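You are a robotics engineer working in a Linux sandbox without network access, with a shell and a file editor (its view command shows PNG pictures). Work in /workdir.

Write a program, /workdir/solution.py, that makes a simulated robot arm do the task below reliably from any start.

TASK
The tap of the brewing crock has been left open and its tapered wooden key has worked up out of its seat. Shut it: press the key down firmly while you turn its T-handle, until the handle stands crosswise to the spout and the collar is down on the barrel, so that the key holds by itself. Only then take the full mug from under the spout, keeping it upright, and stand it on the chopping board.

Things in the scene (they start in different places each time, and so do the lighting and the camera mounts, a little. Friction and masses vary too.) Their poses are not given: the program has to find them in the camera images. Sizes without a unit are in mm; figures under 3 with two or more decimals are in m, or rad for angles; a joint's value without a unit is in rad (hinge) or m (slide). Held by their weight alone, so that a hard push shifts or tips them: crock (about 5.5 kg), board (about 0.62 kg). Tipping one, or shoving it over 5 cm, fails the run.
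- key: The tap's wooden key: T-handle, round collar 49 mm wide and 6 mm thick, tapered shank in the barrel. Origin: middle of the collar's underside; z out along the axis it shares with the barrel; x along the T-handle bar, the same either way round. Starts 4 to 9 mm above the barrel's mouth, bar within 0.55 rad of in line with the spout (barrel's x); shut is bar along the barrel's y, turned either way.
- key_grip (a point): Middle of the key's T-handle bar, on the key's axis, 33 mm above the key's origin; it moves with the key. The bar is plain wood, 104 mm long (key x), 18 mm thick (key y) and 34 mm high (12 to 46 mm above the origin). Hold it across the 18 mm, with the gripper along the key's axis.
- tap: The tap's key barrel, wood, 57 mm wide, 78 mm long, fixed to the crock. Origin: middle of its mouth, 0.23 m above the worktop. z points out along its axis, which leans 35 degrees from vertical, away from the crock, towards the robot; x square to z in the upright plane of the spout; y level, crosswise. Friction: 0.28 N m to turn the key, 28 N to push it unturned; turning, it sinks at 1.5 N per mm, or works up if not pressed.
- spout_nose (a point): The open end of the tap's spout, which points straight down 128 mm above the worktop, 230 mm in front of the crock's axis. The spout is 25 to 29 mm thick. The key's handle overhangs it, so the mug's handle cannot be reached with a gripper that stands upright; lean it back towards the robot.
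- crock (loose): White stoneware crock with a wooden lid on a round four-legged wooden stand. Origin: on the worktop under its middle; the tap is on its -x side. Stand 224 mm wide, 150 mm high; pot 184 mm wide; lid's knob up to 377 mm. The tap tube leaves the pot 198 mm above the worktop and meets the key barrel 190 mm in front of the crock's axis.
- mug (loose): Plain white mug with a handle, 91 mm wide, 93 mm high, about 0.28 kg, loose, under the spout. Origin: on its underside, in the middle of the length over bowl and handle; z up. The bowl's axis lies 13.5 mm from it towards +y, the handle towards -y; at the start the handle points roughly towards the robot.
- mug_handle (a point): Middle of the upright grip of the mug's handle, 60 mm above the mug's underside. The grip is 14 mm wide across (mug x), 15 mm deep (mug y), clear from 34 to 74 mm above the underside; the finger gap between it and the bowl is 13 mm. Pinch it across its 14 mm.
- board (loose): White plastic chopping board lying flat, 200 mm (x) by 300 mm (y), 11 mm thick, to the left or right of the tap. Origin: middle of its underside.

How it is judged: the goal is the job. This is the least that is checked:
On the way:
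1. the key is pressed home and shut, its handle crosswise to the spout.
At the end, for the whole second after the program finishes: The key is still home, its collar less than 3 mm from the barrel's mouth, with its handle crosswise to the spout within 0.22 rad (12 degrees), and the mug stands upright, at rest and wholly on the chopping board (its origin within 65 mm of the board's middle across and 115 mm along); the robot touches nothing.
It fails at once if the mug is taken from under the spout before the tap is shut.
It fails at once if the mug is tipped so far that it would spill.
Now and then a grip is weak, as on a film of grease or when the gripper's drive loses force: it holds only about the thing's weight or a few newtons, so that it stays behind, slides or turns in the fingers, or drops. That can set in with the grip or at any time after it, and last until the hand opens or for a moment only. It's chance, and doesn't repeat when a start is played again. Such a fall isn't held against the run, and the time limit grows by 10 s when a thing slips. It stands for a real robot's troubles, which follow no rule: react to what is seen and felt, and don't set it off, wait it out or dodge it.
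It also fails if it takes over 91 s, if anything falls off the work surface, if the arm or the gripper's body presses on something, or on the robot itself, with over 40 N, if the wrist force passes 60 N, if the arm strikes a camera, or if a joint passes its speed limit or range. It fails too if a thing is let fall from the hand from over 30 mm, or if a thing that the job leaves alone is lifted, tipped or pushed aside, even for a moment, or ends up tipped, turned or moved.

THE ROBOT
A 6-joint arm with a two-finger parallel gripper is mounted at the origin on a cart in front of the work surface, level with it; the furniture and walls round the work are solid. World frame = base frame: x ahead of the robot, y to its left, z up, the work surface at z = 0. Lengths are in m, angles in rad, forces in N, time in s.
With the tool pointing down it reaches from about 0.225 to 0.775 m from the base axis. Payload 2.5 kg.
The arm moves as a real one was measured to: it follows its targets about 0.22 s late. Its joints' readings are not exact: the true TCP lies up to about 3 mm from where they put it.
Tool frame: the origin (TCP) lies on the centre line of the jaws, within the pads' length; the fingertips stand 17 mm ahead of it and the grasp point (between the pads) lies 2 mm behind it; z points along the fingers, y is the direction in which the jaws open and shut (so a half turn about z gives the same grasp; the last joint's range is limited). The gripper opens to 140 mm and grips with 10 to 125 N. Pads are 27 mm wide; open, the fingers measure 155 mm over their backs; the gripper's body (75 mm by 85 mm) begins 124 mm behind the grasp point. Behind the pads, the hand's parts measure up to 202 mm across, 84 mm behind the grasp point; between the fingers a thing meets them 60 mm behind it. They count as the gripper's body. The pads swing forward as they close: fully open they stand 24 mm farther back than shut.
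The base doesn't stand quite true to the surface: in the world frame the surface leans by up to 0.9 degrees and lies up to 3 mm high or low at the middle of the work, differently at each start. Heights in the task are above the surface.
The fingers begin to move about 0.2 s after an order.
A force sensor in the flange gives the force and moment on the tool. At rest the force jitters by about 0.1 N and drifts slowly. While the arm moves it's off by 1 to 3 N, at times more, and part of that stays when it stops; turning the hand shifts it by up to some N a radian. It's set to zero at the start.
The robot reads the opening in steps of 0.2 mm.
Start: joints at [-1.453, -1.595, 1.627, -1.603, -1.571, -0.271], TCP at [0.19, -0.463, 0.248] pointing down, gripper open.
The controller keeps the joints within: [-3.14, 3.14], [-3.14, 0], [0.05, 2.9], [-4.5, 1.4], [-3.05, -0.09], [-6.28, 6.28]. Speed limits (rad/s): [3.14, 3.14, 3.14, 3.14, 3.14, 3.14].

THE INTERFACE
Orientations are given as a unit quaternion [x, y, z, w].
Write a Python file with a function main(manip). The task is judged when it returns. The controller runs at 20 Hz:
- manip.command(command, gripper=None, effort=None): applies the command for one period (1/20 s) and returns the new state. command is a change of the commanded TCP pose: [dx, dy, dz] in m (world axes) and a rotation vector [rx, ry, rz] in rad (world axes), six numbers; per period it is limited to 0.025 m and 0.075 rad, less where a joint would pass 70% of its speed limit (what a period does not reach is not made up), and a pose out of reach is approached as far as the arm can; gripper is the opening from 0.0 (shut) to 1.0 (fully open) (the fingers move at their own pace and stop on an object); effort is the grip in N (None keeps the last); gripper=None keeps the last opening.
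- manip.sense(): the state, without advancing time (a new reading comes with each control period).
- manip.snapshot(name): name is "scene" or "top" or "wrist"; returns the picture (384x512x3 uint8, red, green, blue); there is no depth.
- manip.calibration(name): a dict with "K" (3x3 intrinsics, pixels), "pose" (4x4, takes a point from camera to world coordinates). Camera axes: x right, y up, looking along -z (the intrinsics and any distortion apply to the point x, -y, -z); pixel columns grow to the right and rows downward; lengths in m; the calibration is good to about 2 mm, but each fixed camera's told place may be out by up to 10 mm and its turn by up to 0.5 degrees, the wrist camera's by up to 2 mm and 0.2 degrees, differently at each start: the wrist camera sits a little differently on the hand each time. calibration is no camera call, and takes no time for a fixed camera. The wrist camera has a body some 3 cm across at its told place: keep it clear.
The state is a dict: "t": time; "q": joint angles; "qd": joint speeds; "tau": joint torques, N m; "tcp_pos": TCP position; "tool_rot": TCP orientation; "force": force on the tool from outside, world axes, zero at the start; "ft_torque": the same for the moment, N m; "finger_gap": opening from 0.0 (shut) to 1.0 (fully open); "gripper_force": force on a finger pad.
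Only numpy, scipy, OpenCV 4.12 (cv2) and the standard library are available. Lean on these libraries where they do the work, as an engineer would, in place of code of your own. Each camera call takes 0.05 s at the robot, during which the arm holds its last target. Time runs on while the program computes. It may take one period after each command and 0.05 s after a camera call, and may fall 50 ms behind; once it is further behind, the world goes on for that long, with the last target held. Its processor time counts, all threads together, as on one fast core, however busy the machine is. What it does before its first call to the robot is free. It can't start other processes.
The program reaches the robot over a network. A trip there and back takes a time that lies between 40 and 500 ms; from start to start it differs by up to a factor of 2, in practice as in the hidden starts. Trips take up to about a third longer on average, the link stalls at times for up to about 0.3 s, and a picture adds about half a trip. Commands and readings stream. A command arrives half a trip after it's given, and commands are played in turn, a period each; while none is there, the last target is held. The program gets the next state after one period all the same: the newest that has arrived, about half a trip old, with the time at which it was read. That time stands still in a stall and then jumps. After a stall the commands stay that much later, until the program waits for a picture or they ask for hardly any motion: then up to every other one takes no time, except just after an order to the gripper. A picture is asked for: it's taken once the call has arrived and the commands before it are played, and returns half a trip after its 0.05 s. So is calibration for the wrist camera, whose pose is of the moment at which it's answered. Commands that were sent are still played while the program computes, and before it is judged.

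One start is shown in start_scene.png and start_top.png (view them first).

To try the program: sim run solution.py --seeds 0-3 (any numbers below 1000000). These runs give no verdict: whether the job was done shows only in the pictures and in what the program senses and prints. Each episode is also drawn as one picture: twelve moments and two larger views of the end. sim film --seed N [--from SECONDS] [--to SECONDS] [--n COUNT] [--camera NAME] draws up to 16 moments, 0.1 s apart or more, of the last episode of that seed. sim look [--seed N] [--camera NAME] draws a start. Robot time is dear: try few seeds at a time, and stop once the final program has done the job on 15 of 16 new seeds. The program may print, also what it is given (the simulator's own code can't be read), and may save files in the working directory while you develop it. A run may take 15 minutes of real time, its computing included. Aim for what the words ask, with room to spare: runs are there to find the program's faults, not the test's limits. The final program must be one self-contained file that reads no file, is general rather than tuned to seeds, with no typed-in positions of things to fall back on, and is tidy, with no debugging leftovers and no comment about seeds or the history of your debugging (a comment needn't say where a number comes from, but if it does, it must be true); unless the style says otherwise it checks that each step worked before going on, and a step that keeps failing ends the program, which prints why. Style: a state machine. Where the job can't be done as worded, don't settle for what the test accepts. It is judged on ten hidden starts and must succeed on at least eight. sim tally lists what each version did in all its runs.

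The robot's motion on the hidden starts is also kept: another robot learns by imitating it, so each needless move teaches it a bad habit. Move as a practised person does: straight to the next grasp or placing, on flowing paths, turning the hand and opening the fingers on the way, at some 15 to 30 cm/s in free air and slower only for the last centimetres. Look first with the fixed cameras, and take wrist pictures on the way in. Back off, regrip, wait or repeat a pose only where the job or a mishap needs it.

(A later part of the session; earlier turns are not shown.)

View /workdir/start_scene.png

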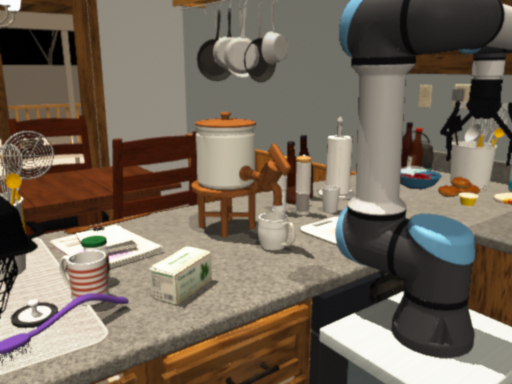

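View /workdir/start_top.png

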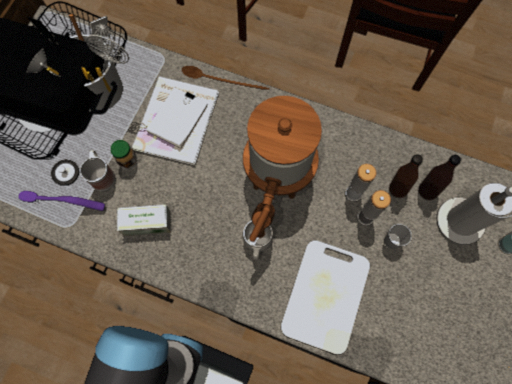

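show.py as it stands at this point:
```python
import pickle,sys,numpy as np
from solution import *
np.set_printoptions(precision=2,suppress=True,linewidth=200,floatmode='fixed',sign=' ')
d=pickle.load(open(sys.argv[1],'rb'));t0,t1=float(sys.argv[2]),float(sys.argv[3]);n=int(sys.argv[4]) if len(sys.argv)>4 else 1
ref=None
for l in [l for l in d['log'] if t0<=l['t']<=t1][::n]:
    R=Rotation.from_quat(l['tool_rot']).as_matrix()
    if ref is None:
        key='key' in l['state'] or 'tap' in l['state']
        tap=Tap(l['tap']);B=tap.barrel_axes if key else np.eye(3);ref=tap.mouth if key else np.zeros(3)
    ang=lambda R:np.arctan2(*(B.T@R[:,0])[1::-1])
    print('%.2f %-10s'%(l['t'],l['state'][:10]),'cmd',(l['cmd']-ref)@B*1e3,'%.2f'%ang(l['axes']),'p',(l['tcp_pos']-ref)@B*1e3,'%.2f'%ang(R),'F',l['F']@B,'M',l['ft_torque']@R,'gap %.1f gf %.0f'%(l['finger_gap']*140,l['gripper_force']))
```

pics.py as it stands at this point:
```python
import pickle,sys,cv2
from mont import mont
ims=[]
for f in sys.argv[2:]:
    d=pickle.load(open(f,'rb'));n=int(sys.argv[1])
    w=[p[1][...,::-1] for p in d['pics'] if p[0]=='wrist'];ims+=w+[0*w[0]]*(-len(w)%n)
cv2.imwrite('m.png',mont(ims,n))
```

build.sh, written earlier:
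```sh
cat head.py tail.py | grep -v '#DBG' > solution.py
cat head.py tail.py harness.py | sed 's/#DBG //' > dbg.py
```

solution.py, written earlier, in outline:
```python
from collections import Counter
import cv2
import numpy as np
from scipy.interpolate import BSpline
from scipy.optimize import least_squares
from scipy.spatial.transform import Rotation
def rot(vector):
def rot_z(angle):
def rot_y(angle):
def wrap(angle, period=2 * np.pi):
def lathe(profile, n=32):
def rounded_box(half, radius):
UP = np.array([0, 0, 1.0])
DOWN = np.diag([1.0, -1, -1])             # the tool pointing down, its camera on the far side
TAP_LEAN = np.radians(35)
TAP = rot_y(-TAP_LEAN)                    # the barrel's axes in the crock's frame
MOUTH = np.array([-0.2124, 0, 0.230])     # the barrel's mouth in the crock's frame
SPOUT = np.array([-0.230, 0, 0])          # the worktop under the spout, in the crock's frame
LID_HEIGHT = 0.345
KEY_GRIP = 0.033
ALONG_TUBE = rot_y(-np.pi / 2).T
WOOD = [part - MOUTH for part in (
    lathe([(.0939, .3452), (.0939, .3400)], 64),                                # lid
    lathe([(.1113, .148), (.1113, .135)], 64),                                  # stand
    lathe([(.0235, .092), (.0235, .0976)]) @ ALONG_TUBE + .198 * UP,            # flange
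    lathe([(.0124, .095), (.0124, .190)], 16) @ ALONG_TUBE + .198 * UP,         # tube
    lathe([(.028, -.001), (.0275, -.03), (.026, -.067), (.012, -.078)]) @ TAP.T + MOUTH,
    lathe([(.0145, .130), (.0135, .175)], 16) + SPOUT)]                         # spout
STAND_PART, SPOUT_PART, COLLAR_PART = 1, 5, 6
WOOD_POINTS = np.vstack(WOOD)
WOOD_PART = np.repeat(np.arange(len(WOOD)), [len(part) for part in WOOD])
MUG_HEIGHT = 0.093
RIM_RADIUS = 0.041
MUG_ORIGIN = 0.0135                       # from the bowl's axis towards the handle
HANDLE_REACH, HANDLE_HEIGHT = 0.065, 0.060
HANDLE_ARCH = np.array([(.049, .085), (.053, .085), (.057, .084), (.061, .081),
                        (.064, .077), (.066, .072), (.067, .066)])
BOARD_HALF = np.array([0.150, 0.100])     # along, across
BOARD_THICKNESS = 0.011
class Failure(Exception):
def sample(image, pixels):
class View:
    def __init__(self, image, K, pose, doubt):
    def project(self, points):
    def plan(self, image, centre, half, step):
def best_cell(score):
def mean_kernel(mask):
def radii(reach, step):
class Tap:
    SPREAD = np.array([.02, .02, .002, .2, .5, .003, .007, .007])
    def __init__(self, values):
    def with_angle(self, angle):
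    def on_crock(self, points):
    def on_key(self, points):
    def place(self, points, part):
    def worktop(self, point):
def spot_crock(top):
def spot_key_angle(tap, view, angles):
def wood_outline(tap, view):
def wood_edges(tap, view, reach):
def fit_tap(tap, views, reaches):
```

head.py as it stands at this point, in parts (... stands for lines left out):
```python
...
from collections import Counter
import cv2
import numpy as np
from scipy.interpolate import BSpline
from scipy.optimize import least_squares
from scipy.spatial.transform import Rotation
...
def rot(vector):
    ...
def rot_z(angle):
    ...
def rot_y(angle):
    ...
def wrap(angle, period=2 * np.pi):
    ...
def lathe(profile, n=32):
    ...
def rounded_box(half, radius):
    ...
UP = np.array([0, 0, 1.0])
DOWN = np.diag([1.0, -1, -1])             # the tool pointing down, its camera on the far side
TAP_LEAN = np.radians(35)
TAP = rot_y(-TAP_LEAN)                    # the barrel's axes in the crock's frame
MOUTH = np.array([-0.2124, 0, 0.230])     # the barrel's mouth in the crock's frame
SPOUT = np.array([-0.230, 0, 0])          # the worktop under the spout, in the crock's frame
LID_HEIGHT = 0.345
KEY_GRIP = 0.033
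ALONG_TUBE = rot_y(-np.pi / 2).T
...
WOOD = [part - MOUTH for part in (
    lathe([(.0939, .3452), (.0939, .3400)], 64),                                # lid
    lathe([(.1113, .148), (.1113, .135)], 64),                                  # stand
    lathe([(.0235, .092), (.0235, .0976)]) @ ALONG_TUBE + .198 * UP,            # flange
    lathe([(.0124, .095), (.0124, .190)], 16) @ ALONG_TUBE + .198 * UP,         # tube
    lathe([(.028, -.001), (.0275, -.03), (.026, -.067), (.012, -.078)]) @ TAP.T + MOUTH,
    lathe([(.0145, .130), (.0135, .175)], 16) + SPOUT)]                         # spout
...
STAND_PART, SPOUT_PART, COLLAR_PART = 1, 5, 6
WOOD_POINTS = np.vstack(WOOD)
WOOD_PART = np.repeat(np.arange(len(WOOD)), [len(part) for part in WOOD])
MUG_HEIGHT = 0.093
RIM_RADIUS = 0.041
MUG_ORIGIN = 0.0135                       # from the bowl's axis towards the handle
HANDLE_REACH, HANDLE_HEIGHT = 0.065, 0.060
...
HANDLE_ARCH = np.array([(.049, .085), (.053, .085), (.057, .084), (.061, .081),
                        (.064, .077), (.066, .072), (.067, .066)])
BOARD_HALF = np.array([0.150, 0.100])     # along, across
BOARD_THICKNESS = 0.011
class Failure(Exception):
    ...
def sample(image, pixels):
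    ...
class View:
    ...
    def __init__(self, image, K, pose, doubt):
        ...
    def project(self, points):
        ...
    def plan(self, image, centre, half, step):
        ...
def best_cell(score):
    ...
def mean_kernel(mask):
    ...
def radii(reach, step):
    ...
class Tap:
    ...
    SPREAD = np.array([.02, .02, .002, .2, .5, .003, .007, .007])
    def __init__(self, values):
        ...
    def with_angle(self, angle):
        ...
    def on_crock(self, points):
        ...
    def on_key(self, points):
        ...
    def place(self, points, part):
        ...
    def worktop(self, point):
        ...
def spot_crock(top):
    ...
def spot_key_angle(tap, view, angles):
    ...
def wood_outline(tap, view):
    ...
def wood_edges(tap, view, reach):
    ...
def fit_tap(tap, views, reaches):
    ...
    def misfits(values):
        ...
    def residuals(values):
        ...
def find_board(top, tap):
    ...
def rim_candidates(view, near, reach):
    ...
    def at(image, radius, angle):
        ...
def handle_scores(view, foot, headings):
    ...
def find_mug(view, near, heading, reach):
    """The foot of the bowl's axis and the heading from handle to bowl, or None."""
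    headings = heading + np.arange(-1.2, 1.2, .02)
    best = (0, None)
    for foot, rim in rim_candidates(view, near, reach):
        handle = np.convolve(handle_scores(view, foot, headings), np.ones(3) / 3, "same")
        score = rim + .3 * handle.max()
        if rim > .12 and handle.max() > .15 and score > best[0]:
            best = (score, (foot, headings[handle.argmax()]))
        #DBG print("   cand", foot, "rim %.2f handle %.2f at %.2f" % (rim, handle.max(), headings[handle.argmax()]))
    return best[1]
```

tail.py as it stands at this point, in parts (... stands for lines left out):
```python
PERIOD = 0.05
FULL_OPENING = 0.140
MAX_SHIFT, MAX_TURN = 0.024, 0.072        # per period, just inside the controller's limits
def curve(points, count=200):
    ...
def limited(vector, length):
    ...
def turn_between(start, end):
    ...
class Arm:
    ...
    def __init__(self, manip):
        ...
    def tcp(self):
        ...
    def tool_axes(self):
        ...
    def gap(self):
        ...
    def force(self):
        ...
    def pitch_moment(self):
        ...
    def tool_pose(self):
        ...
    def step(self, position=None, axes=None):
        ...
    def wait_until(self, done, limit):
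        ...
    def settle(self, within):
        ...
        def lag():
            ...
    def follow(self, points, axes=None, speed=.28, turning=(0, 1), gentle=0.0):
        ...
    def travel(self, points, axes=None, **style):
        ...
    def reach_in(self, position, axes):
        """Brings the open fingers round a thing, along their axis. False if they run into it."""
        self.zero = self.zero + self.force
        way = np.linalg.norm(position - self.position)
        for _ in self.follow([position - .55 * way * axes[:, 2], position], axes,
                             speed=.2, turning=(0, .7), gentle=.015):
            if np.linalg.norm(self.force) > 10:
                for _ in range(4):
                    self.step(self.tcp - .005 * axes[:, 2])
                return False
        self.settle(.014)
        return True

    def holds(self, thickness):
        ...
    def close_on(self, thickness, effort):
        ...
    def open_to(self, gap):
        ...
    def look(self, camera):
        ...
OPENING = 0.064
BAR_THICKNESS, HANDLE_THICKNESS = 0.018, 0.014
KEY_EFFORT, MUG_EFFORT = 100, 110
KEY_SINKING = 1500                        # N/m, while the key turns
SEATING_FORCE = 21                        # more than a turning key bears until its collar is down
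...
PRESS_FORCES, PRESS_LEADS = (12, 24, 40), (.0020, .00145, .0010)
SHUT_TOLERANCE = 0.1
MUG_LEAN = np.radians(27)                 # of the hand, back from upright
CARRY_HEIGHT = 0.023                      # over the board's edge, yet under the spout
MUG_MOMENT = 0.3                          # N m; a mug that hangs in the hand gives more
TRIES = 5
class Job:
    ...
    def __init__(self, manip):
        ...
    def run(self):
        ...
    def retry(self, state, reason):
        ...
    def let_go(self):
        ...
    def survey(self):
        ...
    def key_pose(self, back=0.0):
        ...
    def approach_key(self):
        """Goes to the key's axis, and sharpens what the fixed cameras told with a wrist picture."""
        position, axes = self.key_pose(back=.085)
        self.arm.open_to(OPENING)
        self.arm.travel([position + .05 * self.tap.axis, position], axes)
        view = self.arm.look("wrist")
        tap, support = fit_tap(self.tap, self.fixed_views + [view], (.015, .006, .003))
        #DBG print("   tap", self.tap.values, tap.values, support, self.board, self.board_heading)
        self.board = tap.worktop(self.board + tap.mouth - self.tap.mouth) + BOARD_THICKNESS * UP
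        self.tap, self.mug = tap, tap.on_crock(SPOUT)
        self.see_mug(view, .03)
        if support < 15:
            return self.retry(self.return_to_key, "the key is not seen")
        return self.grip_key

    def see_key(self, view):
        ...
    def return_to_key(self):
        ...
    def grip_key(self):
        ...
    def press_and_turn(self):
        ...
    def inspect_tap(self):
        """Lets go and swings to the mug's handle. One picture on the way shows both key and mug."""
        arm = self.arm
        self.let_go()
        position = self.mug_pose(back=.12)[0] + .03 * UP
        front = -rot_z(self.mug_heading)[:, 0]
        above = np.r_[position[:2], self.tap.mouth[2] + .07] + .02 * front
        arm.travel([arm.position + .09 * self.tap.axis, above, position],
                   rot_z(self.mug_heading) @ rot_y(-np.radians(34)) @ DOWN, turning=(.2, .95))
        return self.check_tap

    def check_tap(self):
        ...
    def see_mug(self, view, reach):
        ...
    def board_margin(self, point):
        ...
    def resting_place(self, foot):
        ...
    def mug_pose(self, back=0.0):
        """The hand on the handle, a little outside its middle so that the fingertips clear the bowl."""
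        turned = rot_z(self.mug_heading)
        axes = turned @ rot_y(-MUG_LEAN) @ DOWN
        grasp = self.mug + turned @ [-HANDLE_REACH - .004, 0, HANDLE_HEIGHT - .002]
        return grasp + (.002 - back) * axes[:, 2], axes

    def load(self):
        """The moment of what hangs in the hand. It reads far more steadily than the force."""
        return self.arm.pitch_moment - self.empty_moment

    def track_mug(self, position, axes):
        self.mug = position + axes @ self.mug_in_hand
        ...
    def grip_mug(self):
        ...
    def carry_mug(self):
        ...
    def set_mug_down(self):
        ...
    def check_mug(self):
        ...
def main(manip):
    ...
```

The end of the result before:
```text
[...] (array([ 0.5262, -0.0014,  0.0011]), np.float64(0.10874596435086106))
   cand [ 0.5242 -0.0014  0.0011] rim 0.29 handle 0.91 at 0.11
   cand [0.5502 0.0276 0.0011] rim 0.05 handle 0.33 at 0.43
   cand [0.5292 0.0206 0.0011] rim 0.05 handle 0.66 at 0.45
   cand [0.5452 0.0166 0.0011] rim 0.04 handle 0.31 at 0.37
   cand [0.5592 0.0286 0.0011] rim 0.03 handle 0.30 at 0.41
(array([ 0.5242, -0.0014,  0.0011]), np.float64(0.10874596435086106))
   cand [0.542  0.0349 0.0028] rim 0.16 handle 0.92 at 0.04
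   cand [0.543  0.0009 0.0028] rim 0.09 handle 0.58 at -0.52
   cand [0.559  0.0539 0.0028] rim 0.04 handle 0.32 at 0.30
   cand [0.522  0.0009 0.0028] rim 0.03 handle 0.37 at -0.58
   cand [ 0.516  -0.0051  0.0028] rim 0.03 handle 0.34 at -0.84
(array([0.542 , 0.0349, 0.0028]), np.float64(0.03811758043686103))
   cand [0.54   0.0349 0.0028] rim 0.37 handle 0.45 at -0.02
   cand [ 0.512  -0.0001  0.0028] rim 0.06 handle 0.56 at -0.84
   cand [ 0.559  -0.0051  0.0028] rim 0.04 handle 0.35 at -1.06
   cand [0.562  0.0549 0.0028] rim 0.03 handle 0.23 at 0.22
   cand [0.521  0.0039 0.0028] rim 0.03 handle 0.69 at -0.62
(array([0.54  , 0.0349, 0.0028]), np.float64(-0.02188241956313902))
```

```bash
cd /workdir; rm data/r_*; sed -i 's/        #DBG print("   cand"/        #DBG if rim>.1: print("   cand"/' head.py; sh build.sh; sim run dbg.py --seeds 0,2,3
```

```text
seed 0: ran (21.22 s, 0.17 s of it while the program computed)
  peaks (forces smoothed over 0.04 s; joint_speed as a share of its limit): {'wrist_N': 28.66, 'joint_speed': 0.31}
  printed:
      0.0 s  survey
      0.0 s  approach_key
       tap [ 0.5546  0.0145  0.2301 -0.22   -0.0151  0.0058  0.0013  0.0006] [ 0.5522  0.0211  0.2325 -0.2041  0.0283  0.0076  0.0039 -0.0009] 44 [ 0.4653 -0.3173  0.0111] -0.2094395102393205
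       cand [0.5412 0.0345 0.0025] rim 0.18 handle 0.92 at 0.02
      3.9 s  grip_key
      5.5 s  press_and_turn
      9.4 s  inspect_tap
     11.7 s  check_tap
       key [ 0.5525  0.0199  0.231  -0.2023  1.5365  0.0055  0.0012  0.0011] 60
       cand [0.5402 0.0335 0.0025] rim 0.45 handle 0.90 at 0.02
     12.2 s  grip_mug
     14.2 s  carry_mug
     16.6 s  set_mug_down
     18.1 s  check_mug
       cand [ 0.477  -0.314   0.0117] rim 0.45 handle 0.54 at -0.22
       margin 0.09977840731121498
    Done: the tap is shut and the mug stands on the board.
    data/r_59738001.pkl
seed 2: ran (21.56 s, 0.17 s of it while the program computed)
  peaks (forces smoothed over 0.04 s; joint_speed as a share of its limit): {'wrist_N': 27.58, 'joint_speed': 0.5}
  printed:
      0.0 s  survey
      0.0 s  approach_key
       tap [ 0.5323  0.0163  0.2295 -0.1817  0.1388  0.0055  0.0014  0.0007] [ 0.5279  0.0159  0.229  -0.1748  0.1475  0.0071  0.004  -0.0017] 33 [ 0.4608 -0.2982  0.0105] -0.1047197551196608
       cand [ 0.5109  0.0179 -0.001 ] rim 0.49 handle 0.88 at -0.60
      4.0 s  grip_key
      5.5 s  press_and_turn
      9.3 s  inspect_tap
     12.1 s  check_tap
       key [ 0.5267  0.0163  0.2289 -0.1761  1.544   0.0023  0.0024  0.0005] 71
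       cand [ 0.5089  0.0189 -0.001 ] rim 0.42 handle 0.85 at -0.62
     12.7 s  grip_mug
     14.6 s  carry_mug
     16.8 s  set_mug_down
     18.5 s  check_mug
       cand [ 0.4674 -0.3055  0.0091] rim 0.51 handle 0.46 at -0.60
       margin 0.09432179041276756
    Done: the tap is shut and the mug stands on the board.
    data/r_60884803.pkl
seed 3: ran (21.47 s, 0.18 s of it while the program computed)
  peaks (forces smoothed over 0.04 s; joint_speed as a share of its limit): {'wrist_N': 28.14, 'joint_speed': 0.47}
  printed:
      0.0 s  survey
      0.0 s  approach_key
       tap [ 0.5121 -0.0379  0.2299  0.0407  0.1073  0.005   0.0002 -0.002 ] [ 0.5115 -0.0339  0.2275  0.0424  0.1277  0.0072  0.0009 -0.0091] 36 [ 0.459  -0.3025  0.0109] -1.1102230246251565e-15
       cand [ 0.489  -0.0405 -0.0027] rim 0.36 handle 0.86 at -0.30
      3.9 s  grip_key
      5.6 s  press_and_turn
      9.5 s  inspect_tap
     12.2 s  check_tap
       key [ 0.5116 -0.035   0.228   0.0428  1.5541  0.002   0.003  -0.0093] 66
       cand [ 0.488  -0.0405 -0.0027] rim 0.33 handle 0.84 at -0.30
     12.8 s  grip_mug
     14.8 s  carry_mug
     16.7 s  set_mug_down
     18.4 s  check_mug
       cand [ 0.4723 -0.3026  0.0078] rim 0.41 handle 0.36 at -0.26
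       margin 0.09601903736919885
    Done: the tap is shut and the mug stands on the board.
    data/r_58058153.pkl
seed 0 drawn, picture: /workdir/pics/film_10_0.png
seed 2 drawn, picture: /workdir/pics/film_10_2.png
seed 3 drawn, picture: /workdir/pics/film_10_3.png
3 run
```

```bash
cd /workdir; python3 show.py data/r_59738001.pkl 5.2 10.0 3; python3 show.py data/r_58058153.pkl 5.2 10.0 3;  python3 show.py data/r_58058153.pkl 14.3 19.2 2;python3 pics.py 3 data/r_*
```

View /workdir/m.png

View /workdir/pics/film_10_3.png

```text
5.24 grip_key   cmd [-0.00  0.00 38.57] 0.03 p [-0.00 -0.02 39.58] 0.03 F [-0.08  0.09  0.59] M [-0.12 -1.38 -0.07] gap 64.0 gf 0
5.39 grip_key   cmd [-0.00  0.00 38.57] 0.03 p [-0.01 -0.00 38.82] 0.03 F [-0.24  0.45  0.42] M [-0.11 -1.37 -0.07] gap 39.5 gf 0
5.53 grip_key   cmd [-0.00  0.00 38.57] 0.03 p [  0.16   0.02  38.91] 0.03 F [-4.61 -0.50 10.60] M [-0.24 -2.94 -0.18] gap 14.9 gf 97
5.68 press_and_ cmd [-0.02  0.00 36.92] 0.09 p [  0.13   0.03  38.92] 0.03 F [-3.78 -0.33  9.94] M [-0.27 -2.71 -0.18] gap 14.9 gf 97
5.83 press_and_ cmd [-0.04  0.00 36.95] 0.22 p [  0.22   0.04  38.70] 0.03 F [-7.79 -0.66 20.08] M [-0.40 -3.98 -0.16] gap 14.9 gf 98
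5.99 press_and_ cmd [-0.10  0.00 36.72] 0.35 p [  0.44   0.04  38.10] 0.08 F [-6.46  0.44 19.12] M [-0.26 -3.64  0.09] gap 14.9 gf 98
6.13 press_and_ cmd [-0.13  0.00 35.70] 0.48 p [ 0.29 -0.04 37.53] 0.17 F [-2.58 -0.79  7.61] M [-0.19 -2.03  0.21] gap 14.9 gf 98
6.28 press_and_ cmd [-0.13  0.00 35.29] 0.59 p [ 0.30 -0.13 37.18] 0.29 F [-3.05 -1.05  8.45] M [-0.15 -2.05  0.19] gap 14.9 gf 98
6.44 press_and_ cmd [-0.13  0.00 34.75] 0.69 p [ 0.34 -0.21 36.54] 0.42 F [-3.22 -1.71  9.06] M [-0.09 -2.19  0.19] gap 14.9 gf 98
6.59 press_and_ cmd [-0.13  0.00 34.17] 0.78 p [ 0.38 -0.28 36.01] 0.54 F [-3.30 -2.65  9.75] M [-0.02 -2.29  0.18] gap 14.9 gf 98
6.74 press_and_ cmd [-0.13  0.00 33.69] 0.86 p [ 0.43 -0.33 35.52] 0.64 F [-3.52 -3.31 10.94] M [ 0.09 -2.41  0.16] gap 14.9 gf 98
6.88 press_and_ cmd [-0.14 -0.01 33.17] 0.93 p [ 0.48 -0.37 35.06] 0.72 F [-3.31 -3.65 11.58] M [ 0.21 -2.48  0.17] gap 14.9 gf 98
7.03 press_and_ cmd [-0.15 -0.02 32.68] 0.99 p [ 0.53 -0.42 34.56] 0.81 F [-3.36 -5.18 11.36] M [ 0.30 -2.57  0.15] gap 14.9 gf 98
7.19 press_and_ cmd [-0.16 -0.05 32.29] 1.05 p [ 0.59 -0.46 34.07] 0.89 F [-3.46 -4.44 12.74] M [ 0.45 -2.60  0.15] gap 14.9 gf 98
7.33 press_and_ cmd [-0.17 -0.07 31.82] 1.11 p [ 0.63 -0.50 33.64] 0.96 F [-3.98 -5.62 12.93] M [ 0.56 -2.64  0.14] gap 14.9 gf 98
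7.48 press_and_ cmd [-0.18 -0.11 31.40] 1.15 p [ 0.68 -0.55 33.22] 1.02 F [-3.57 -5.43 13.44] M [ 0.66 -2.65  0.14] gap 14.9 gf 98
7.62 press_and_ cmd [-0.19 -0.15 31.01] 1.19 p [ 0.72 -0.59 32.83] 1.07 F [-4.21 -5.62 13.74] M [ 0.76 -2.66  0.13] gap 14.9 gf 98
7.78 press_and_ cmd [-0.20 -0.19 30.66] 1.23 p [ 0.75 -0.62 32.43] 1.13 F [-3.92 -5.41 14.30] M [ 0.87 -2.62  0.13] gap 14.9 gf 98
7.94 press_and_ cmd [-0.21 -0.23 30.35] 1.27 p [ 0.79 -0.65 32.05] 1.17 F [-3.84 -6.16 15.49] M [ 0.98 -2.59  0.12] gap 14.9 gf 98
8.09 press_and_ cmd [-0.24 -0.28 30.25] 1.30 p [ 0.88 -0.67 31.84] 1.21 F [-5.70 -6.05 21.87] M [ 1.71 -2.86  0.13] gap 14.9 gf 99
8.24 press_and_ cmd [-0.29 -0.34 30.33] 1.33 p [ 0.97 -0.68 31.71] 1.25 F [-7.58 -7.17 27.12] M [ 2.38 -3.07  0.11] gap 14.9 gf 100
8.39 press_and_ cmd [-0.36 -0.40 30.34] 1.36 p [ 1.01 -0.71 31.66] 1.28 F [-8.17 -7.37 28.56] M [ 2.63 -3.02  0.12] gap 14.9 gf 100
8.53 press_and_ cmd [-0.43 -0.47 30.32] 1.39 p [ 1.02 -0.74 31.68] 1.31 F [-7.51 -6.39 27.00] M [ 2.51 -2.79  0.12] gap 14.9 gf 100
8.68 press_and_ cmd [-0.50 -0.52 30.29] 1.42 p [ 1.01 -0.76 31.69] 1.34 F [-6.98 -6.92 26.08] M [ 2.38 -2.60  0.11] gap 14.9 gf 100
8.83 press_and_ cmd [-0.55 -0.58 30.28] 1.48 p [ 0.99 -0.79 31.68] 1.37 F [-6.32 -6.31 25.54] M [ 2.25 -2.35  0.12] gap 14.9 gf 100
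8.99 press_and_ cmd [-0.60 -0.63 30.28] 1.54 p [ 0.98 -0.83 31.68] 1.41 F [-5.28 -6.65 25.68] M [ 2.12 -2.16  0.12] gap 14.9 gf 100
9.12 press_and_ cmd [-0.63 -0.68 30.27] 1.57 p [ 1.00 -0.85 31.69] 1.45 F [-5.05 -6.66 24.85] M [ 2.01 -1.98  0.11] gap 14.9 gf 99
9.28 press_and_ cmd [-0.65 -0.73 30.25] 1.57 p [ 1.02 -0.87 31.69] 1.51 F [-3.60 -6.06 24.10] M [ 1.82 -1.71  0.11] gap 14.9 gf 99
9.44 inspect_ta cmd [-0.66 -0.76 30.22] 1.57 p [ 1.02 -0.90 31.70] 1.55 F [-3.67 -5.76 23.78] M [ 1.72 -1.55  0.10] gap 14.9 gf 99
9.58 inspect_ta cmd [-0.66 -0.76 30.22] 1.57 p [ 1.02 -0.92 31.69] 1.56 F [-3.35 -5.88 23.13] M [ 1.68 -1.44  0.09] gap 14.9 gf 99
9.73 inspect_ta cmd [-0.66 -0.76 30.22] 1.57 p [ 1.03 -0.93 31.69] 1.57 F [-3.47 -5.89 23.43] M [ 1.69 -1.40  0.09] gap 14.9 gf 99
9.89 inspect_ta cmd [-0.68 -0.77 33.65] 1.57 p [-0.62 -0.76 30.30] 1.57 F [-1.72 -3.43  0.59] M [ 1.27 -0.60 -0.18] gap 49.8 gf 0
5.20 grip_key   cmd [ 0.00 -0.00 38.24] 0.13 p [-0.04 -0.07 41.13] 0.13 F [-0.17 -0.18 -0.56] M [ 0.15 -1.15 -0.00] gap 64.0 gf 0
5.35 grip_key   cmd [ 0.00 -0.00 38.24] 0.13 p [-0.03 -0.01 39.04] 0.13 F [ 0.29  0.05 -0.51] M [ 0.15 -1.15  0.00] gap 64.0 gf 0
5.50 grip_key   cmd [ 0.00 -0.00 38.24] 0.13 p [-0.01 -0.00 38.46] 0.13 F [ 0.02 -0.31 -0.31] M [ 0.15 -1.14  0.00] gap 35.3 gf 0
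5.65 press_and_ cmd [-0.01  0.00 36.59] 0.14 p [ 0.17 -0.10 38.60] 0.13 F [-3.37  0.70 10.47] M [ 0.65 -2.42 -0.12] gap 14.9 gf 97
5.81 press_and_ cmd [-0.01  0.00 36.60] 0.23 p [ 0.18 -0.10 38.60] 0.13 F [-3.55  0.55 10.93] M [ 0.66 -2.46 -0.12] gap 14.9 gf 98
5.96 press_and_ cmd [-0.04  0.00 36.72] 0.36 p [ 0.32 -0.21 38.18] 0.14 F [-5.74  0.73 20.00] M [ 0.81 -3.21 -0.01] gap 14.9 gf 98
6.10 press_and_ cmd [-0.08  0.00 36.22] 0.48 p [ 0.46 -0.27 37.63] 0.19 F [-4.57  0.55 17.41] M [ 0.75 -2.76  0.17] gap 14.9 gf 98
6.26 press_and_ cmd [-0.09  0.00 35.24] 0.59 p [ 0.34 -0.18 37.10] 0.30 F [-0.35  0.56  7.38] M [ 0.33 -1.35  0.28] gap 14.9 gf 98
6.41 press_and_ cmd [-0.09  0.00 34.90] 0.69 p [ 0.33 -0.14 36.74] 0.42 F [-0.47  0.98  7.70] M [ 0.65 -1.28  0.29] gap 14.9 gf 98
6.55 press_and_ cmd [-0.09  0.00 34.27] 0.78 p [ 0.28 -0.14 36.09] 0.53 F [-1.99  0.81  9.05] M [ 0.91 -1.35  0.29] gap 14.9 gf 98
6.71 press_and_ cmd [-0.09  0.00 33.73] 0.86 p [ 0.27 -0.12 35.54] 0.64 F [-2.29  1.32  9.48] M [ 1.21 -1.29  0.29] gap 14.9 gf 98
6.86 press_and_ cmd [-0.09  0.00 33.18] 0.93 p [ 0.27 -0.10 35.00] 0.73 F [-3.14  1.75 10.24] M [ 1.49 -1.21  0.28] gap 14.9 gf 98
7.01 press_and_ cmd [-0.09  0.00 32.62] 1.00 p [ 0.26 -0.08 34.44] 0.82 F [-3.01  1.16 11.09] M [ 1.73 -1.11  0.28] gap 14.9 gf 98
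7.16 press_and_ cmd [-0.09  0.00 32.09] 1.06 p [ 0.25 -0.06 33.91] 0.89 F [-3.57  1.60 11.95] M [ 1.96 -1.01  0.28] gap 14.9 gf 98
7.31 press_and_ cmd [-0.10  0.00 31.56] 1.11 p [ 0.24 -0.06 33.37] 0.96 F [-4.98  1.50 12.50] M [ 2.18 -0.90  0.28] gap 14.9 gf 98
7.46 press_and_ cmd [-0.13  0.00 31.06] 1.16 p [ 0.24 -0.05 32.84] 1.02 F [-5.03  2.03 13.64] M [ 2.37 -0.78  0.27] gap 14.9 gf 98
7.60 press_and_ cmd [-0.15  0.00 30.61] 1.20 p [ 0.25 -0.04 32.44] 1.07 F [-4.53  1.75 14.40] M [ 2.47 -0.66  0.28] gap 14.9 gf 98
7.74 press_and_ cmd [-0.18  0.00 30.28] 1.24 p [ 0.25 -0.03 32.07] 1.11 F [-5.11  1.96 14.65] M [ 2.56 -0.53  0.27] gap 14.9 gf 98
7.90 press_and_ cmd [-0.21  0.00 29.90] 1.27 p [ 0.26 -0.05 31.62] 1.16 F [-6.46  2.46 19.66] M [ 3.09 -0.45  0.28] gap 14.9 gf 99
8.05 press_and_ cmd [-0.26  0.00 29.85] 1.30 p [ 0.43 -0.22 31.39] 1.20 F [-5.61  1.11 20.64] M [ 2.74 -0.67  0.27] gap 14.9 gf 99
8.21 press_and_ cmd [-0.30  0.00 29.67] 1.33 p [ 0.59 -0.33 31.15] 1.24 F [-6.51  0.35 22.60] M [ 2.65 -0.70  0.27] gap 14.9 gf 99
8.35 press_and_ cmd [-0.35  0.00 29.59] 1.36 p [ 0.70 -0.39 31.00] 1.27 F [-5.22  0.53 23.83] M [ 2.56 -0.60  0.27] gap 14.9 gf 99
8.51 press_and_ cmd [-0.38  0.00 29.50] 1.39 p [ 0.75 -0.43 30.89] 1.30 F [-5.63  0.34 24.61] M [ 2.50 -0.56  0.27] gap 14.9 gf 99
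8.66 press_and_ cmd [-0.42  0.00 29.42] 1.42 p [ 0.80 -0.46 30.81] 1.33 F [-5.17  0.97 25.37] M [ 2.44 -0.49  0.27] gap 14.9 gf 99
8.81 press_and_ cmd [-0.45  0.00 29.37] 1.46 p [ 0.82 -0.48 30.75] 1.36 F [-5.04  0.29 26.03] M [ 2.39 -0.42  0.27] gap 14.9 gf 100
8.95 press_and_ cmd [-0.49  0.00 29.33] 1.53 p [ 0.84 -0.50 30.70] 1.39 F [-4.82  0.56 26.55] M [ 2.35 -0.35  0.27] gap 14.9 gf 100
9.11 press_and_ cmd [-0.51  0.00 29.29] 1.57 p [ 0.85 -0.50 30.66] 1.42 F [-4.84  0.68 26.52] M [ 2.31 -0.28  0.27] gap 14.9 gf 100
9.26 press_and_ cmd [-0.54  0.00 29.28] 1.57 p [ 0.84 -0.51 30.63] 1.48 F [-5.05  0.22 27.56] M [ 2.30 -0.17  0.27] gap 14.9 gf 100
9.41 press_and_ cmd [-0.57  0.00 29.26] 1.57 p [ 0.84 -0.52 30.60] 1.53 F [-5.09  0.17 27.05] M [ 2.28 -0.05  0.26] gap 14.9 gf 100
9.56 inspect_ta cmd [-0.59  0.00 29.24] 1.57 p [ 0.83 -0.53 30.59] 1.56 F [-4.31 -0.35 27.85] M [ 2.25  0.01  0.26] gap 14.9 gf 100
9.71 inspect_ta cmd [-0.59  0.00 29.24] 1.57 p [ 0.82 -0.54 30.58] 1.57 F [-4.70 -0.05 28.01] M [ 2.25  0.02  0.26] gap 14.9 gf 100
9.86 inspect_ta cmd [-0.59  0.00 29.24] 1.57 p [ 0.80 -0.54 30.57] 1.57 F [-4.91  0.08 28.12] M [ 2.24  0.02  0.26] gap 14.9 gf 100
14.31 grip_mug   cmd [422.93 -20.38  53.54] -0.30 p [420.27 -19.60  59.43] -0.30 F [ 0.45  0.35 -0.96] M [-0.00 -0.90 -0.00] gap 64.0 gf 0
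14.41 grip_mug   cmd [422.93 -20.38  53.54] -0.30 p [421.68 -20.02  56.12] -0.30 F [ 0.44 -0.29 -0.51] M [-0.00 -0.91  0.01] gap 64.0 gf 0
14.50 grip_mug   cmd [422.93 -20.38  53.54] -0.30 p [422.33 -20.21  54.70] -0.30 F [-0.08  0.36 -0.51] M [ 0.00 -0.91  0.00] gap 64.0 gf 0
14.61 grip_mug   cmd [422.93 -20.38  53.54] -0.30 p [422.69 -20.31  53.98] -0.30 F [-0.28  0.44 -0.33] M [-0.00 -0.90 -0.01] gap 58.1 gf 0
14.70 grip_mug   cmd [422.93 -20.38  53.54] -0.30 p [422.82 -20.35  53.76] -0.30 F [-0.70  0.54 -0.31] M [ 0.00 -0.90  0.00] gap 35.3 gf 0
14.81 grip_mug   cmd [422.93 -20.38  53.54] -0.30 p [422.97 -20.36  53.71] -0.30 F [-1.22  1.32  5.02] M [ 0.42 -0.37 -0.00] gap 10.1 gf 75
14.91 carry_mug  cmd [422.92 -20.47  56.92] -0.30 p [423.19 -20.38  53.91] -0.30 F [-1.89  1.03  3.97] M [ 0.27 -0.71  0.03] gap 8.8 gf 108
14.93 carry_mug  cmd [422.81 -22.19  66.75] -0.30 p [423.19 -20.38  53.91] -0.30 F [-1.89  0.94  4.01] M [ 0.28 -0.71  0.02] gap 8.8 gf 108
14.93 carry_mug  cmd [422.06 -33.91  76.45] -0.30 p [423.19 -20.38  53.91] -0.30 F [-1.89  0.94  4.01] M [ 0.28 -0.71  0.02] gap 8.8 gf 108
15.20 carry_mug  cmd [420.94 -51.47  76.47] -0.30 p [422.73 -20.35  54.73] -0.30 F [ 0.19 -0.09 -3.04] M [-0.00 -1.51  0.00] gap 8.8 gf 107
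15.31 carry_mug  cmd [419.82 -69.03  76.44] -0.30 p [422.58 -20.33  55.73] -0.30 F [-0.13  0.36 -3.91] M [ 0.02 -1.58 -0.00] gap 8.8 gf 107
15.41 carry_mug  cmd [418.70 -86.59  76.40] -0.30 p [422.43 -20.77  58.75] -0.30 F [ 0.45  0.68 -4.73] M [ 0.10 -1.66 -0.00] gap 8.8 gf 107
15.50 carry_mug  cmd [ 417.58 -104.15   76.36] -0.30 p [422.45 -23.99  64.93] -0.30 F [ 0.85  1.89 -3.62] M [ 0.22 -1.58 -0.01] gap 8.8 gf 108
15.61 carry_mug  cmd [ 416.46 -121.71   76.32] -0.30 p [422.10 -34.33  71.12] -0.30 F [ 0.34  1.65 -3.07] M [ 0.14 -1.52 -0.01] gap 8.8 gf 108
15.71 carry_mug  cmd [ 415.34 -139.27   76.28] -0.30 p [421.27 -48.26  73.85] -0.30 F [ 1.27  0.68 -3.41] M [ 0.08 -1.54 -0.01] gap 8.8 gf 108
15.81 carry_mug  cmd [ 414.22 -156.83   76.24] -0.30 p [420.29 -64.23  75.01] -0.30 F [ 0.33  0.57 -3.52] M [ 0.03 -1.54  0.00] gap 8.8 gf 108
15.91 carry_mug  cmd [ 413.10 -174.39   76.20] -0.30 p [419.26 -81.09  75.46] -0.30 F [ 0.66  0.62 -3.87] M [ 0.03 -1.55 -0.01] gap 8.8 gf 108
16.00 carry_mug  cmd [ 411.98 -191.95   76.16] -0.30 p [418.28 -96.88  75.61] -0.30 F [ 0.89  0.44 -4.13] M [ 0.03 -1.55 -0.01] gap 8.8 gf 107
16.11 carry_mug  cmd [ 410.86 -209.51   76.12] -0.30 p [ 417.12 -115.74   75.71] -0.30 F [-0.33  0.71 -4.51] M [ 0.01 -1.55 -0.01] gap 8.8 gf 107
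16.20 carry_mug  cmd [ 409.74 -227.07   76.08] -0.30 p [ 416.12 -131.77   75.75] -0.30 F [ 0.32  0.74 -3.52] M [ 0.02 -1.56 -0.00] gap 8.8 gf 107
16.31 carry_mug  cmd [ 408.61 -244.63   76.04] -0.30 p [ 414.93 -150.74   75.76] -0.30 F [ 0.68  0.10 -3.15] M [ 0.01 -1.55 -0.01] gap 8.8 gf 107
16.41 carry_mug  cmd [ 407.53 -261.68   76.01] -0.30 p [ 413.83 -168.28   75.78] -0.30 F [-1.17 -0.07 -3.41] M [ 0.00 -1.55 -0.00] gap 8.8 gf 107
16.50 carry_mug  cmd [ 406.78 -273.29   75.65] -0.30 p [ 412.80 -184.36   75.79] -0.30 F [-0.23  0.58 -3.34] M [ 0.01 -1.56 -0.01] gap 8.8 gf 107
16.60 carry_mug  cmd [ 406.40 -279.32   73.90] -0.30 p [ 411.68 -201.91   75.80] -0.30 F [-0.39  0.99 -3.70] M [ 0.02 -1.55 -0.00] gap 8.8 gf 107
16.70 carry_mug  cmd [ 406.21 -282.36   70.04] -0.30 p [ 410.55 -219.46   75.80] -0.30 F [ 0.38 -0.47 -2.74] M [ 0.01 -1.55 -0.00] gap 8.8 gf 107
16.81 set_mug_do cmd [ 406.20 -282.49   68.96] -0.30 p [ 409.33 -238.36   75.81] -0.30 F [-0.05  0.24 -4.50] M [-0.04 -1.54  0.00] gap 8.8 gf 107
16.91 set_mug_do cmd [ 406.20 -282.49   68.96] -0.30 p [ 408.23 -254.16   75.72] -0.30 F [-0.26  0.94 -3.06] M [-0.11 -1.51  0.01] gap 8.8 gf 107
17.01 set_mug_do cmd [ 406.20 -282.49   68.96] -0.30 p [ 407.32 -266.22   75.06] -0.30 F [ 0.36  0.04 -2.81] M [-0.10 -1.52 -0.00] gap 8.8 gf 107
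17.11 set_mug_do cmd [ 406.20 -282.49   68.96] -0.30 p [ 406.66 -274.30   73.20] -0.30 F [ 0.85 -0.14 -2.59] M [-0.12 -1.50 -0.00] gap 8.8 gf 107
17.21 set_mug_do cmd [ 406.20 -282.49   68.96] -0.30 p [ 406.24 -278.69   70.91] -0.30 F [ 0.69  0.11 -3.53] M [-0.06 -1.55 -0.01] gap 8.8 gf 107
17.30 set_mug_do cmd [ 406.20 -282.49   67.63] -0.30 p [ 406.06 -280.61   69.66] -0.30 F [ 0.43  0.16 -3.44] M [-0.03 -1.55 -0.00] gap 8.8 gf 107
17.41 set_mug_do cmd [ 406.20 -282.49   66.83] -0.30 p [ 406.00 -281.62   69.02] -0.30 F [-0.10  0.67 -3.07] M [ 0.00 -1.55 -0.01] gap 8.8 gf 107
17.51 set_mug_do cmd [ 406.20 -282.49   66.34] -0.30 p [ 405.98 -282.01   68.63] -0.30 F [ 0.14  0.48 -3.33] M [ 0.01 -1.54 -0.00] gap 8.8 gf 107
17.61 set_mug_do cmd [ 406.20 -282.49   65.94] -0.30 p [ 405.97 -282.17   67.93] -0.30 F [ 0.24  0.53 -3.12] M [ 0.00 -1.55 -0.01] gap 8.8 gf 107
17.70 set_mug_do cmd [ 406.20 -282.49   65.01] -0.30 p [ 405.97 -282.21   67.19] -0.30 F [ 0.61  0.72 -3.23] M [ 0.01 -1.55 -0.01] gap 8.8 gf 107
17.80 set_mug_do cmd [ 406.20 -282.49   64.33] -0.30 p [ 405.96 -282.23   66.52] -0.30 F [ 0.33  0.61 -2.97] M [ 0.01 -1.55 -0.00] gap 8.8 gf 107
17.91 set_mug_do cmd [ 406.20 -282.49   63.82] -0.30 p [ 405.96 -282.25   65.89] -0.30 F [ 0.15  0.63 -3.32] M [ 0.00 -1.54 -0.01] gap 8.8 gf 107
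18.01 set_mug_do cmd [ 406.20 -282.49   63.18] -0.30 p [ 405.96 -282.26   65.22] -0.30 F [ 0.41  0.44 -3.18] M [ 0.01 -1.54 -0.01] gap 8.8 gf 107
18.09 set_mug_do cmd [ 406.20 -282.49   62.43] -0.30 p [ 405.96 -282.26   64.64] -0.30 F [ 0.33  0.50 -2.96] M [ 0.01 -1.55 -0.00] gap 8.8 gf 107
18.21 set_mug_do cmd [ 406.20 -282.49   61.75] -0.30 p [ 406.06 -282.34   64.04] -0.30 F [ 0.26  0.10 -0.37] M [ 0.07 -1.17  0.02] gap 8.8 gf 108
18.30 set_mug_do cmd [ 406.20 -282.49   61.36] -0.30 p [ 406.21 -282.50   63.71] -0.30 F [-0.19  0.61  2.38] M [ 0.14 -0.79  0.04] gap 8.8 gf 108
18.39 check_mug  cmd [ 406.20 -282.49   63.71] -0.30 p [ 406.43 -282.70   63.47] -0.30 F [-1.09  0.49  6.76] M [ 0.30 -0.35  0.03] gap 8.8 gf 109
18.51 check_mug  cmd [ 406.20 -282.49   63.71] -0.30 p [ 406.70 -282.96   63.19] -0.30 F [-1.66  1.00 11.00] M [ 0.40  0.20  0.03] gap 8.8 gf 109
18.60 check_mug  cmd [ 406.20 -282.49   63.71] -0.30 p [ 406.75 -282.96   63.17] -0.30 F [ 1.51  0.24  6.17] M [ 0.30  0.52  0.03] gap 8.8 gf 109
18.71 check_mug  cmd [ 406.20 -282.49   63.71] -0.30 p [ 406.54 -282.77   63.47] -0.30 F [ 1.45 -0.19  2.01] M [ 0.02 -0.09  0.05] gap 8.8 gf 108
18.81 check_mug  cmd [ 406.20 -282.49   63.71] -0.30 p [ 406.22 -282.51   63.41] -0.30 F [ 0.59  0.35 -0.51] M [ 0.01 -0.90 -0.00] gap 27.0 gf 0
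18.90 check_mug  cmd [ 404.78 -282.05   66.62] -0.30 p [ 406.21 -282.51   63.57] -0.30 F [ 0.62  0.15 -0.15] M [ 0.01 -0.91 -0.00] gap 49.9 gf 0
19.01 check_mug  cmd [ 400.53 -280.74   75.35] -0.30 p [ 406.20 -282.49   63.65] -0.30 F [ 0.60  0.20 -0.53] M [ 0.01 -0.91 -0.01] gap 64.0 gf 0
19.11 check_mug  cmd [ 393.45 -278.55   89.90] -0.30 p [ 406.08 -282.42   63.84] -0.30 F [ 0.56  0.27 -0.68] M [ 0.01 -0.89 -0.01] gap 64.0 gf 0
```

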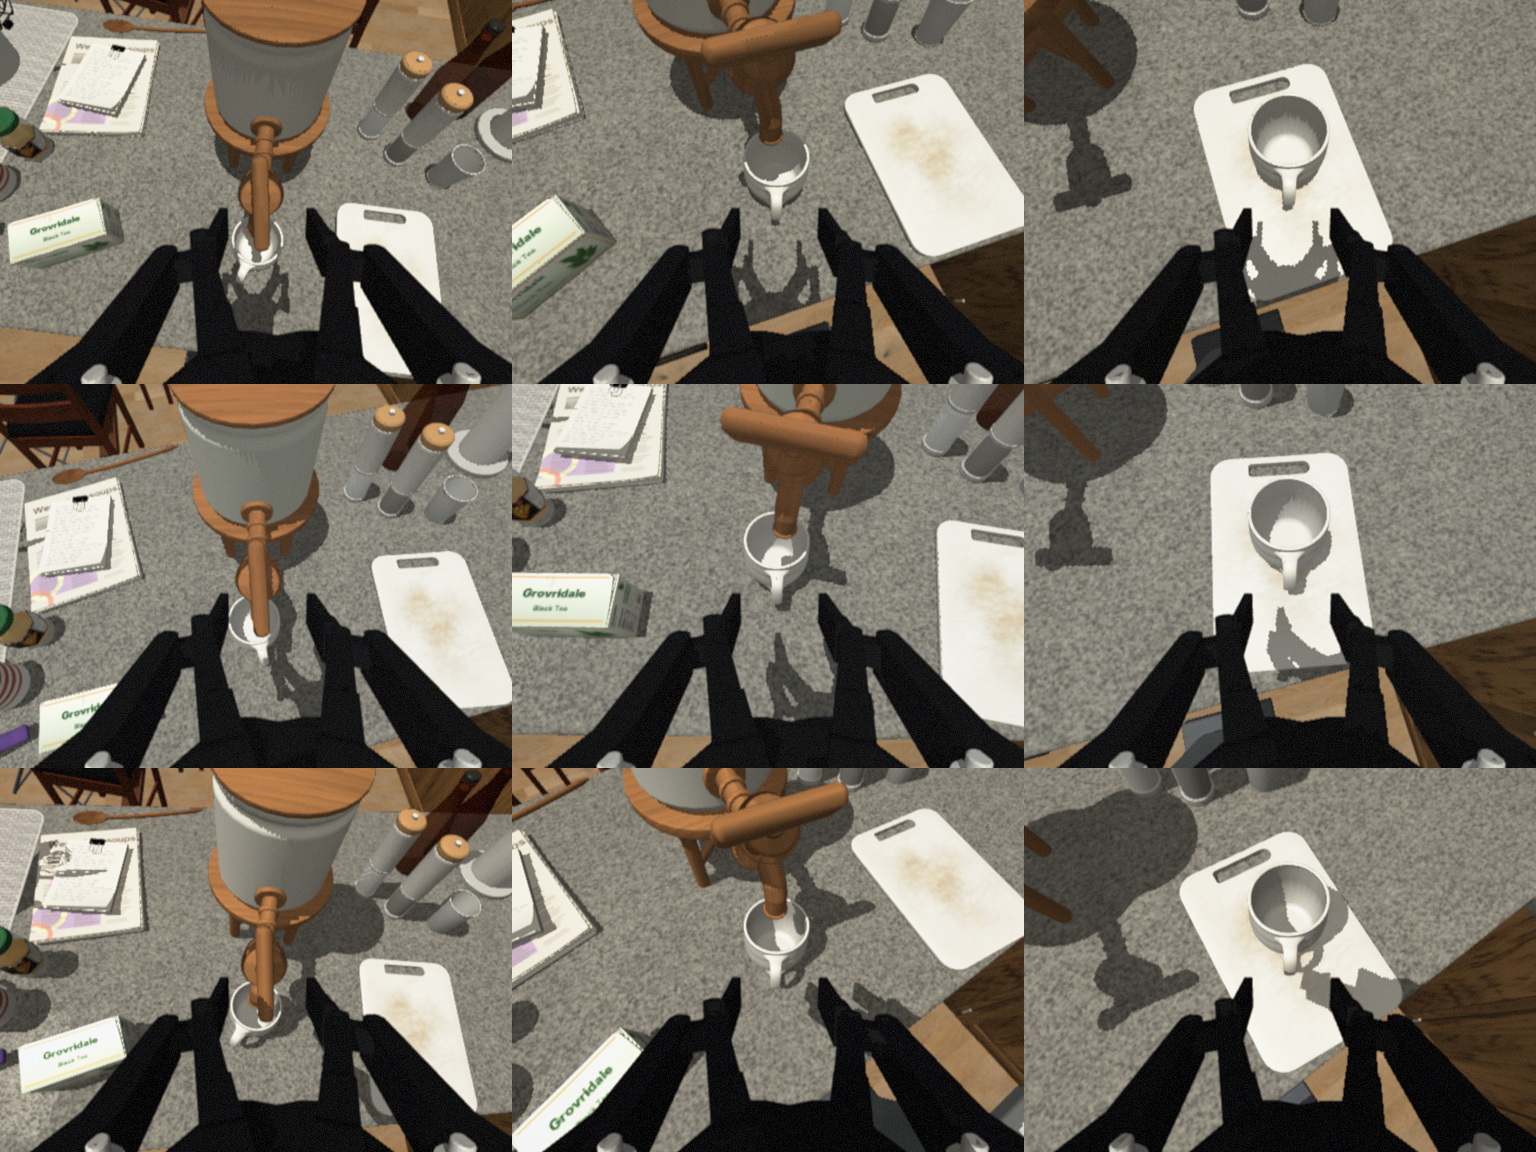

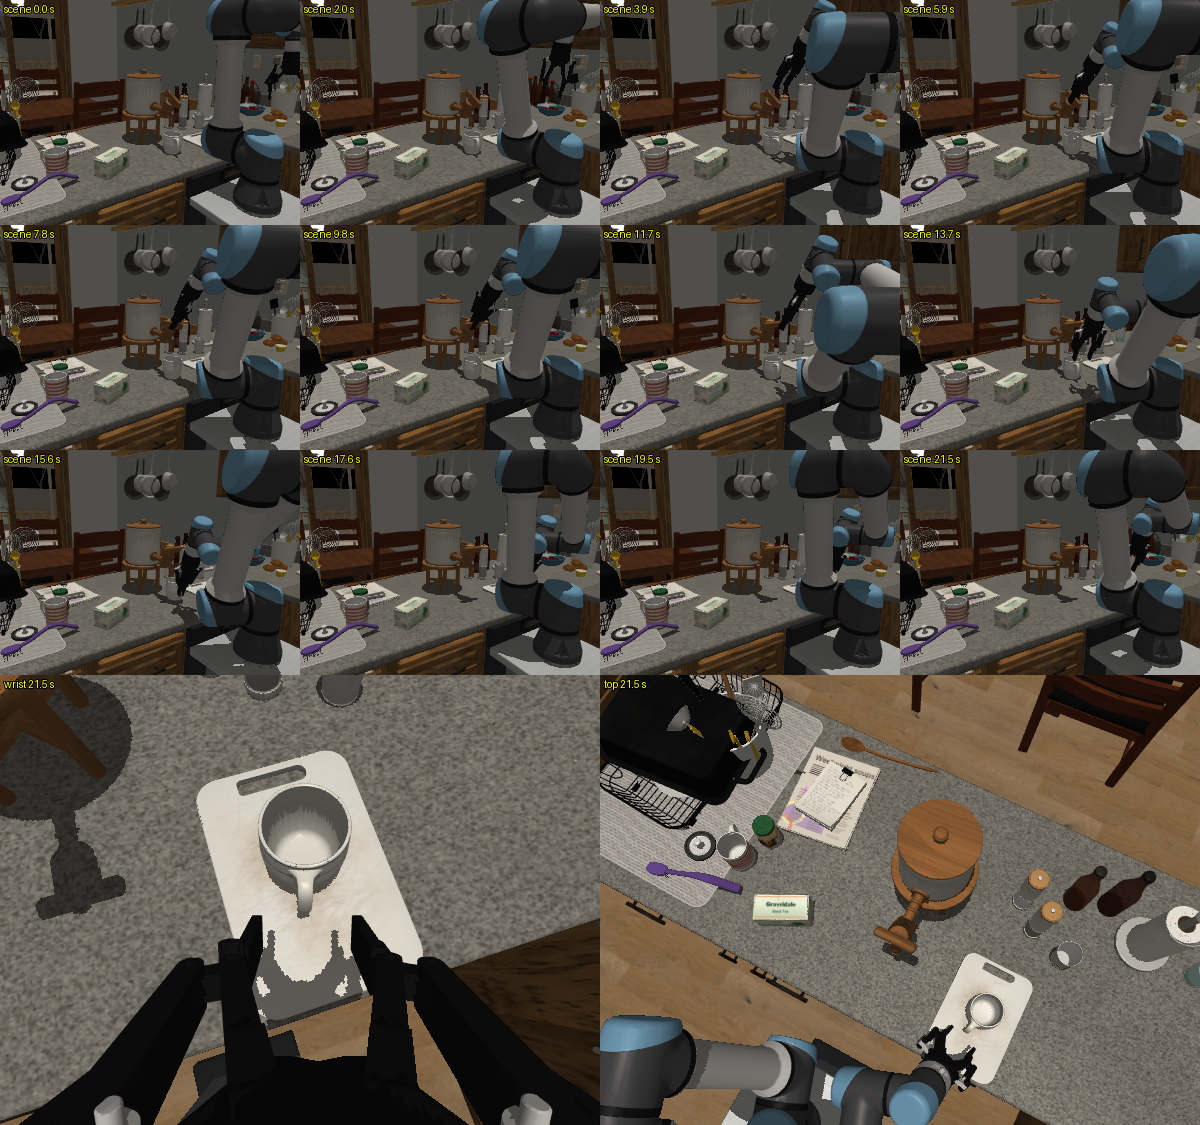

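```bash
cd /workdir; python3 - <<'E'
s=open('tail.py').read()
a=s.index("        position = self.mug_pose(back=.12)");b=s.index("        return self.check_tap\n")
s=s[:a]+'''        position, axes = self.lookout_pose()
        arm.travel([arm.position + .075 * self.tap.axis, position + .09 * UP, position], axes,
                   turning=(.17, .85))
'''+s[b:]
s=s.replace('''    def load(self):''','''    def lookout_pose(self):
        """Above the mug's handle and in front of the key, where the wrist camera sees both."""
        position, axes = self.mug_pose(back=.055)
        return position + .105 * UP, axes

    def load(self):''')
s=s.replace('''        way = np.linalg.norm(position - self.position)
        for _ in self.follow([position - .55 * way * axes[:, 2], position], axes,''','''        for _ in self.follow([position - .04 * axes[:, 2], position], axes,''')
s=s.replace("position + .05 * self.tap.axis, position]","position + .04 * self.tap.axis, position]")
open('tail.py','w').write(s)
E
sh build.sh
cat > t6.py <<'E'
from solution import *
import itertools
class Fake:
    def __init__(s): s.p=np.zeros(3);s.R=np.eye(3);s.tr=[]
    def sense(s): return dict(t=0,tcp_pos=s.p,tool_rot=Rotation.from_matrix(s.R).as_quat(),force=np.zeros(3),finger_gap=.4,gripper_force=0)
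    def calibration(s,n): return dict(K=np.eye(3),pose=np.eye(4))
    def command(s,c,g,e): s.p=s.p+c[:3];s.R=rot(c[3:])@s.R;s.tr.append((s.p,s.R));return s.sense()
H=np.array([[x,sg*y,z] for sg in(1,-1) for x in(-.014,.014) for y,z in[(.032,.015),(.04,.015),(.032,0),(.032,-.02),(.045,-.02),(.032,-.05),(.06,-.05),(.085,-.084)]]+[[.09,0,-.195],[.04,0,-.124]])
def box(P,h): return np.linalg.norm(np.maximum(abs(P)-h,0),axis=1).min()
for yaw,psi,sg in itertools.product((-.25,.25),(-.6,0,.6),(1,-1)):
    f=Fake();j=Job(f);j.tap=Tap([.5,0,.23,yaw,sg*np.pi/2,0,0,0]);j.mug=j.tap.on_crock(SPOUT)+[.01,0,0];j.mug_heading=yaw+psi
    f.p,f.R=j.key_pose();j.arm.state=f.sense();j.arm.position,j.arm.axes=f.p,f.R
    j.inspect_tap();n=len(f.tr);p,R=f.tr[-1]
    T=np.eye(4);T[:3,:3]=R@np.array([[0,.974,.2247],[1,0,0],[0,.2247,-.974]]);T[:3,3]=p+R@[.075,-.0046,-.207]
    v=View(np.full((384,512,3),99,np.uint8),[[277,0,260],[0,277,194],[0,0,1]],T,1)
    uv=v.project(j.tap.on_key(WOOD[-1]));hv=v.project(j.mug+rot_z(j.mug_heading)@[-.065,0,.07])
    j.arm.reach_in(*j.mug_pose())
    cl=[box(((p+H@R.T)-j.tap.on_key(.029*UP))@j.tap.key_axes,[.052,.009,.017]) for p,R in f.tr]
    wc=[np.hypot(*(p-.327*R[:,2])[:2]) for p,R in f.tr]
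    print(yaw,psi,sg,'T %.2f %.2f'%(n*.05,len(f.tr)*.05),'clear %.3f'%min(cl),np.argmin(cl),'wrist r %.3f'%min(wc),'bar top px %.0f'%uv[:,1].min(),hv.round())
E
python3 t6.py
```

```text
-0.25 -0.6 1 T 2.35 3.60 clear 0.022 5 wrist r 0.279 bar top px 52 [264. 219.]
-0.25 -0.6 -1 T 1.65 2.90 clear 0.017 22 wrist r 0.284 bar top px 52 [264. 219.]
-0.25 0 1 T 1.95 3.20 clear 0.022 5 wrist r 0.265 bar top px 88 [264. 219.]
-0.25 0 -1 T 1.95 3.20 clear 0.022 5 wrist r 0.256 bar top px 88 [264. 219.]
-0.25 0.6 1 T 1.65 2.90 clear 0.015 22 wrist r 0.266 bar top px 55 [264. 219.]
-0.25 0.6 -1 T 2.35 3.60 clear 0.022 5 wrist r 0.231 bar top px 55 [264. 219.]
0.25 -0.6 1 T 2.35 3.60 clear 0.022 5 wrist r 0.231 bar top px 55 [264. 219.]
0.25 -0.6 -1 T 1.65 2.90 clear 0.015 22 wrist r 0.266 bar top px 55 [264. 219.]
0.25 0 1 T 1.95 3.20 clear 0.022 5 wrist r 0.256 bar top px 88 [264. 219.]
0.25 0 -1 T 1.95 3.20 clear 0.022 5 wrist r 0.265 bar top px 88 [264. 219.]
0.25 0.6 1 T 1.65 2.90 clear 0.017 22 wrist r 0.284 bar top px 52 [264. 219.]
0.25 0.6 -1 T 2.35 3.60 clear 0.022 5 wrist r 0.279 bar top px 52 [264. 219.]
```

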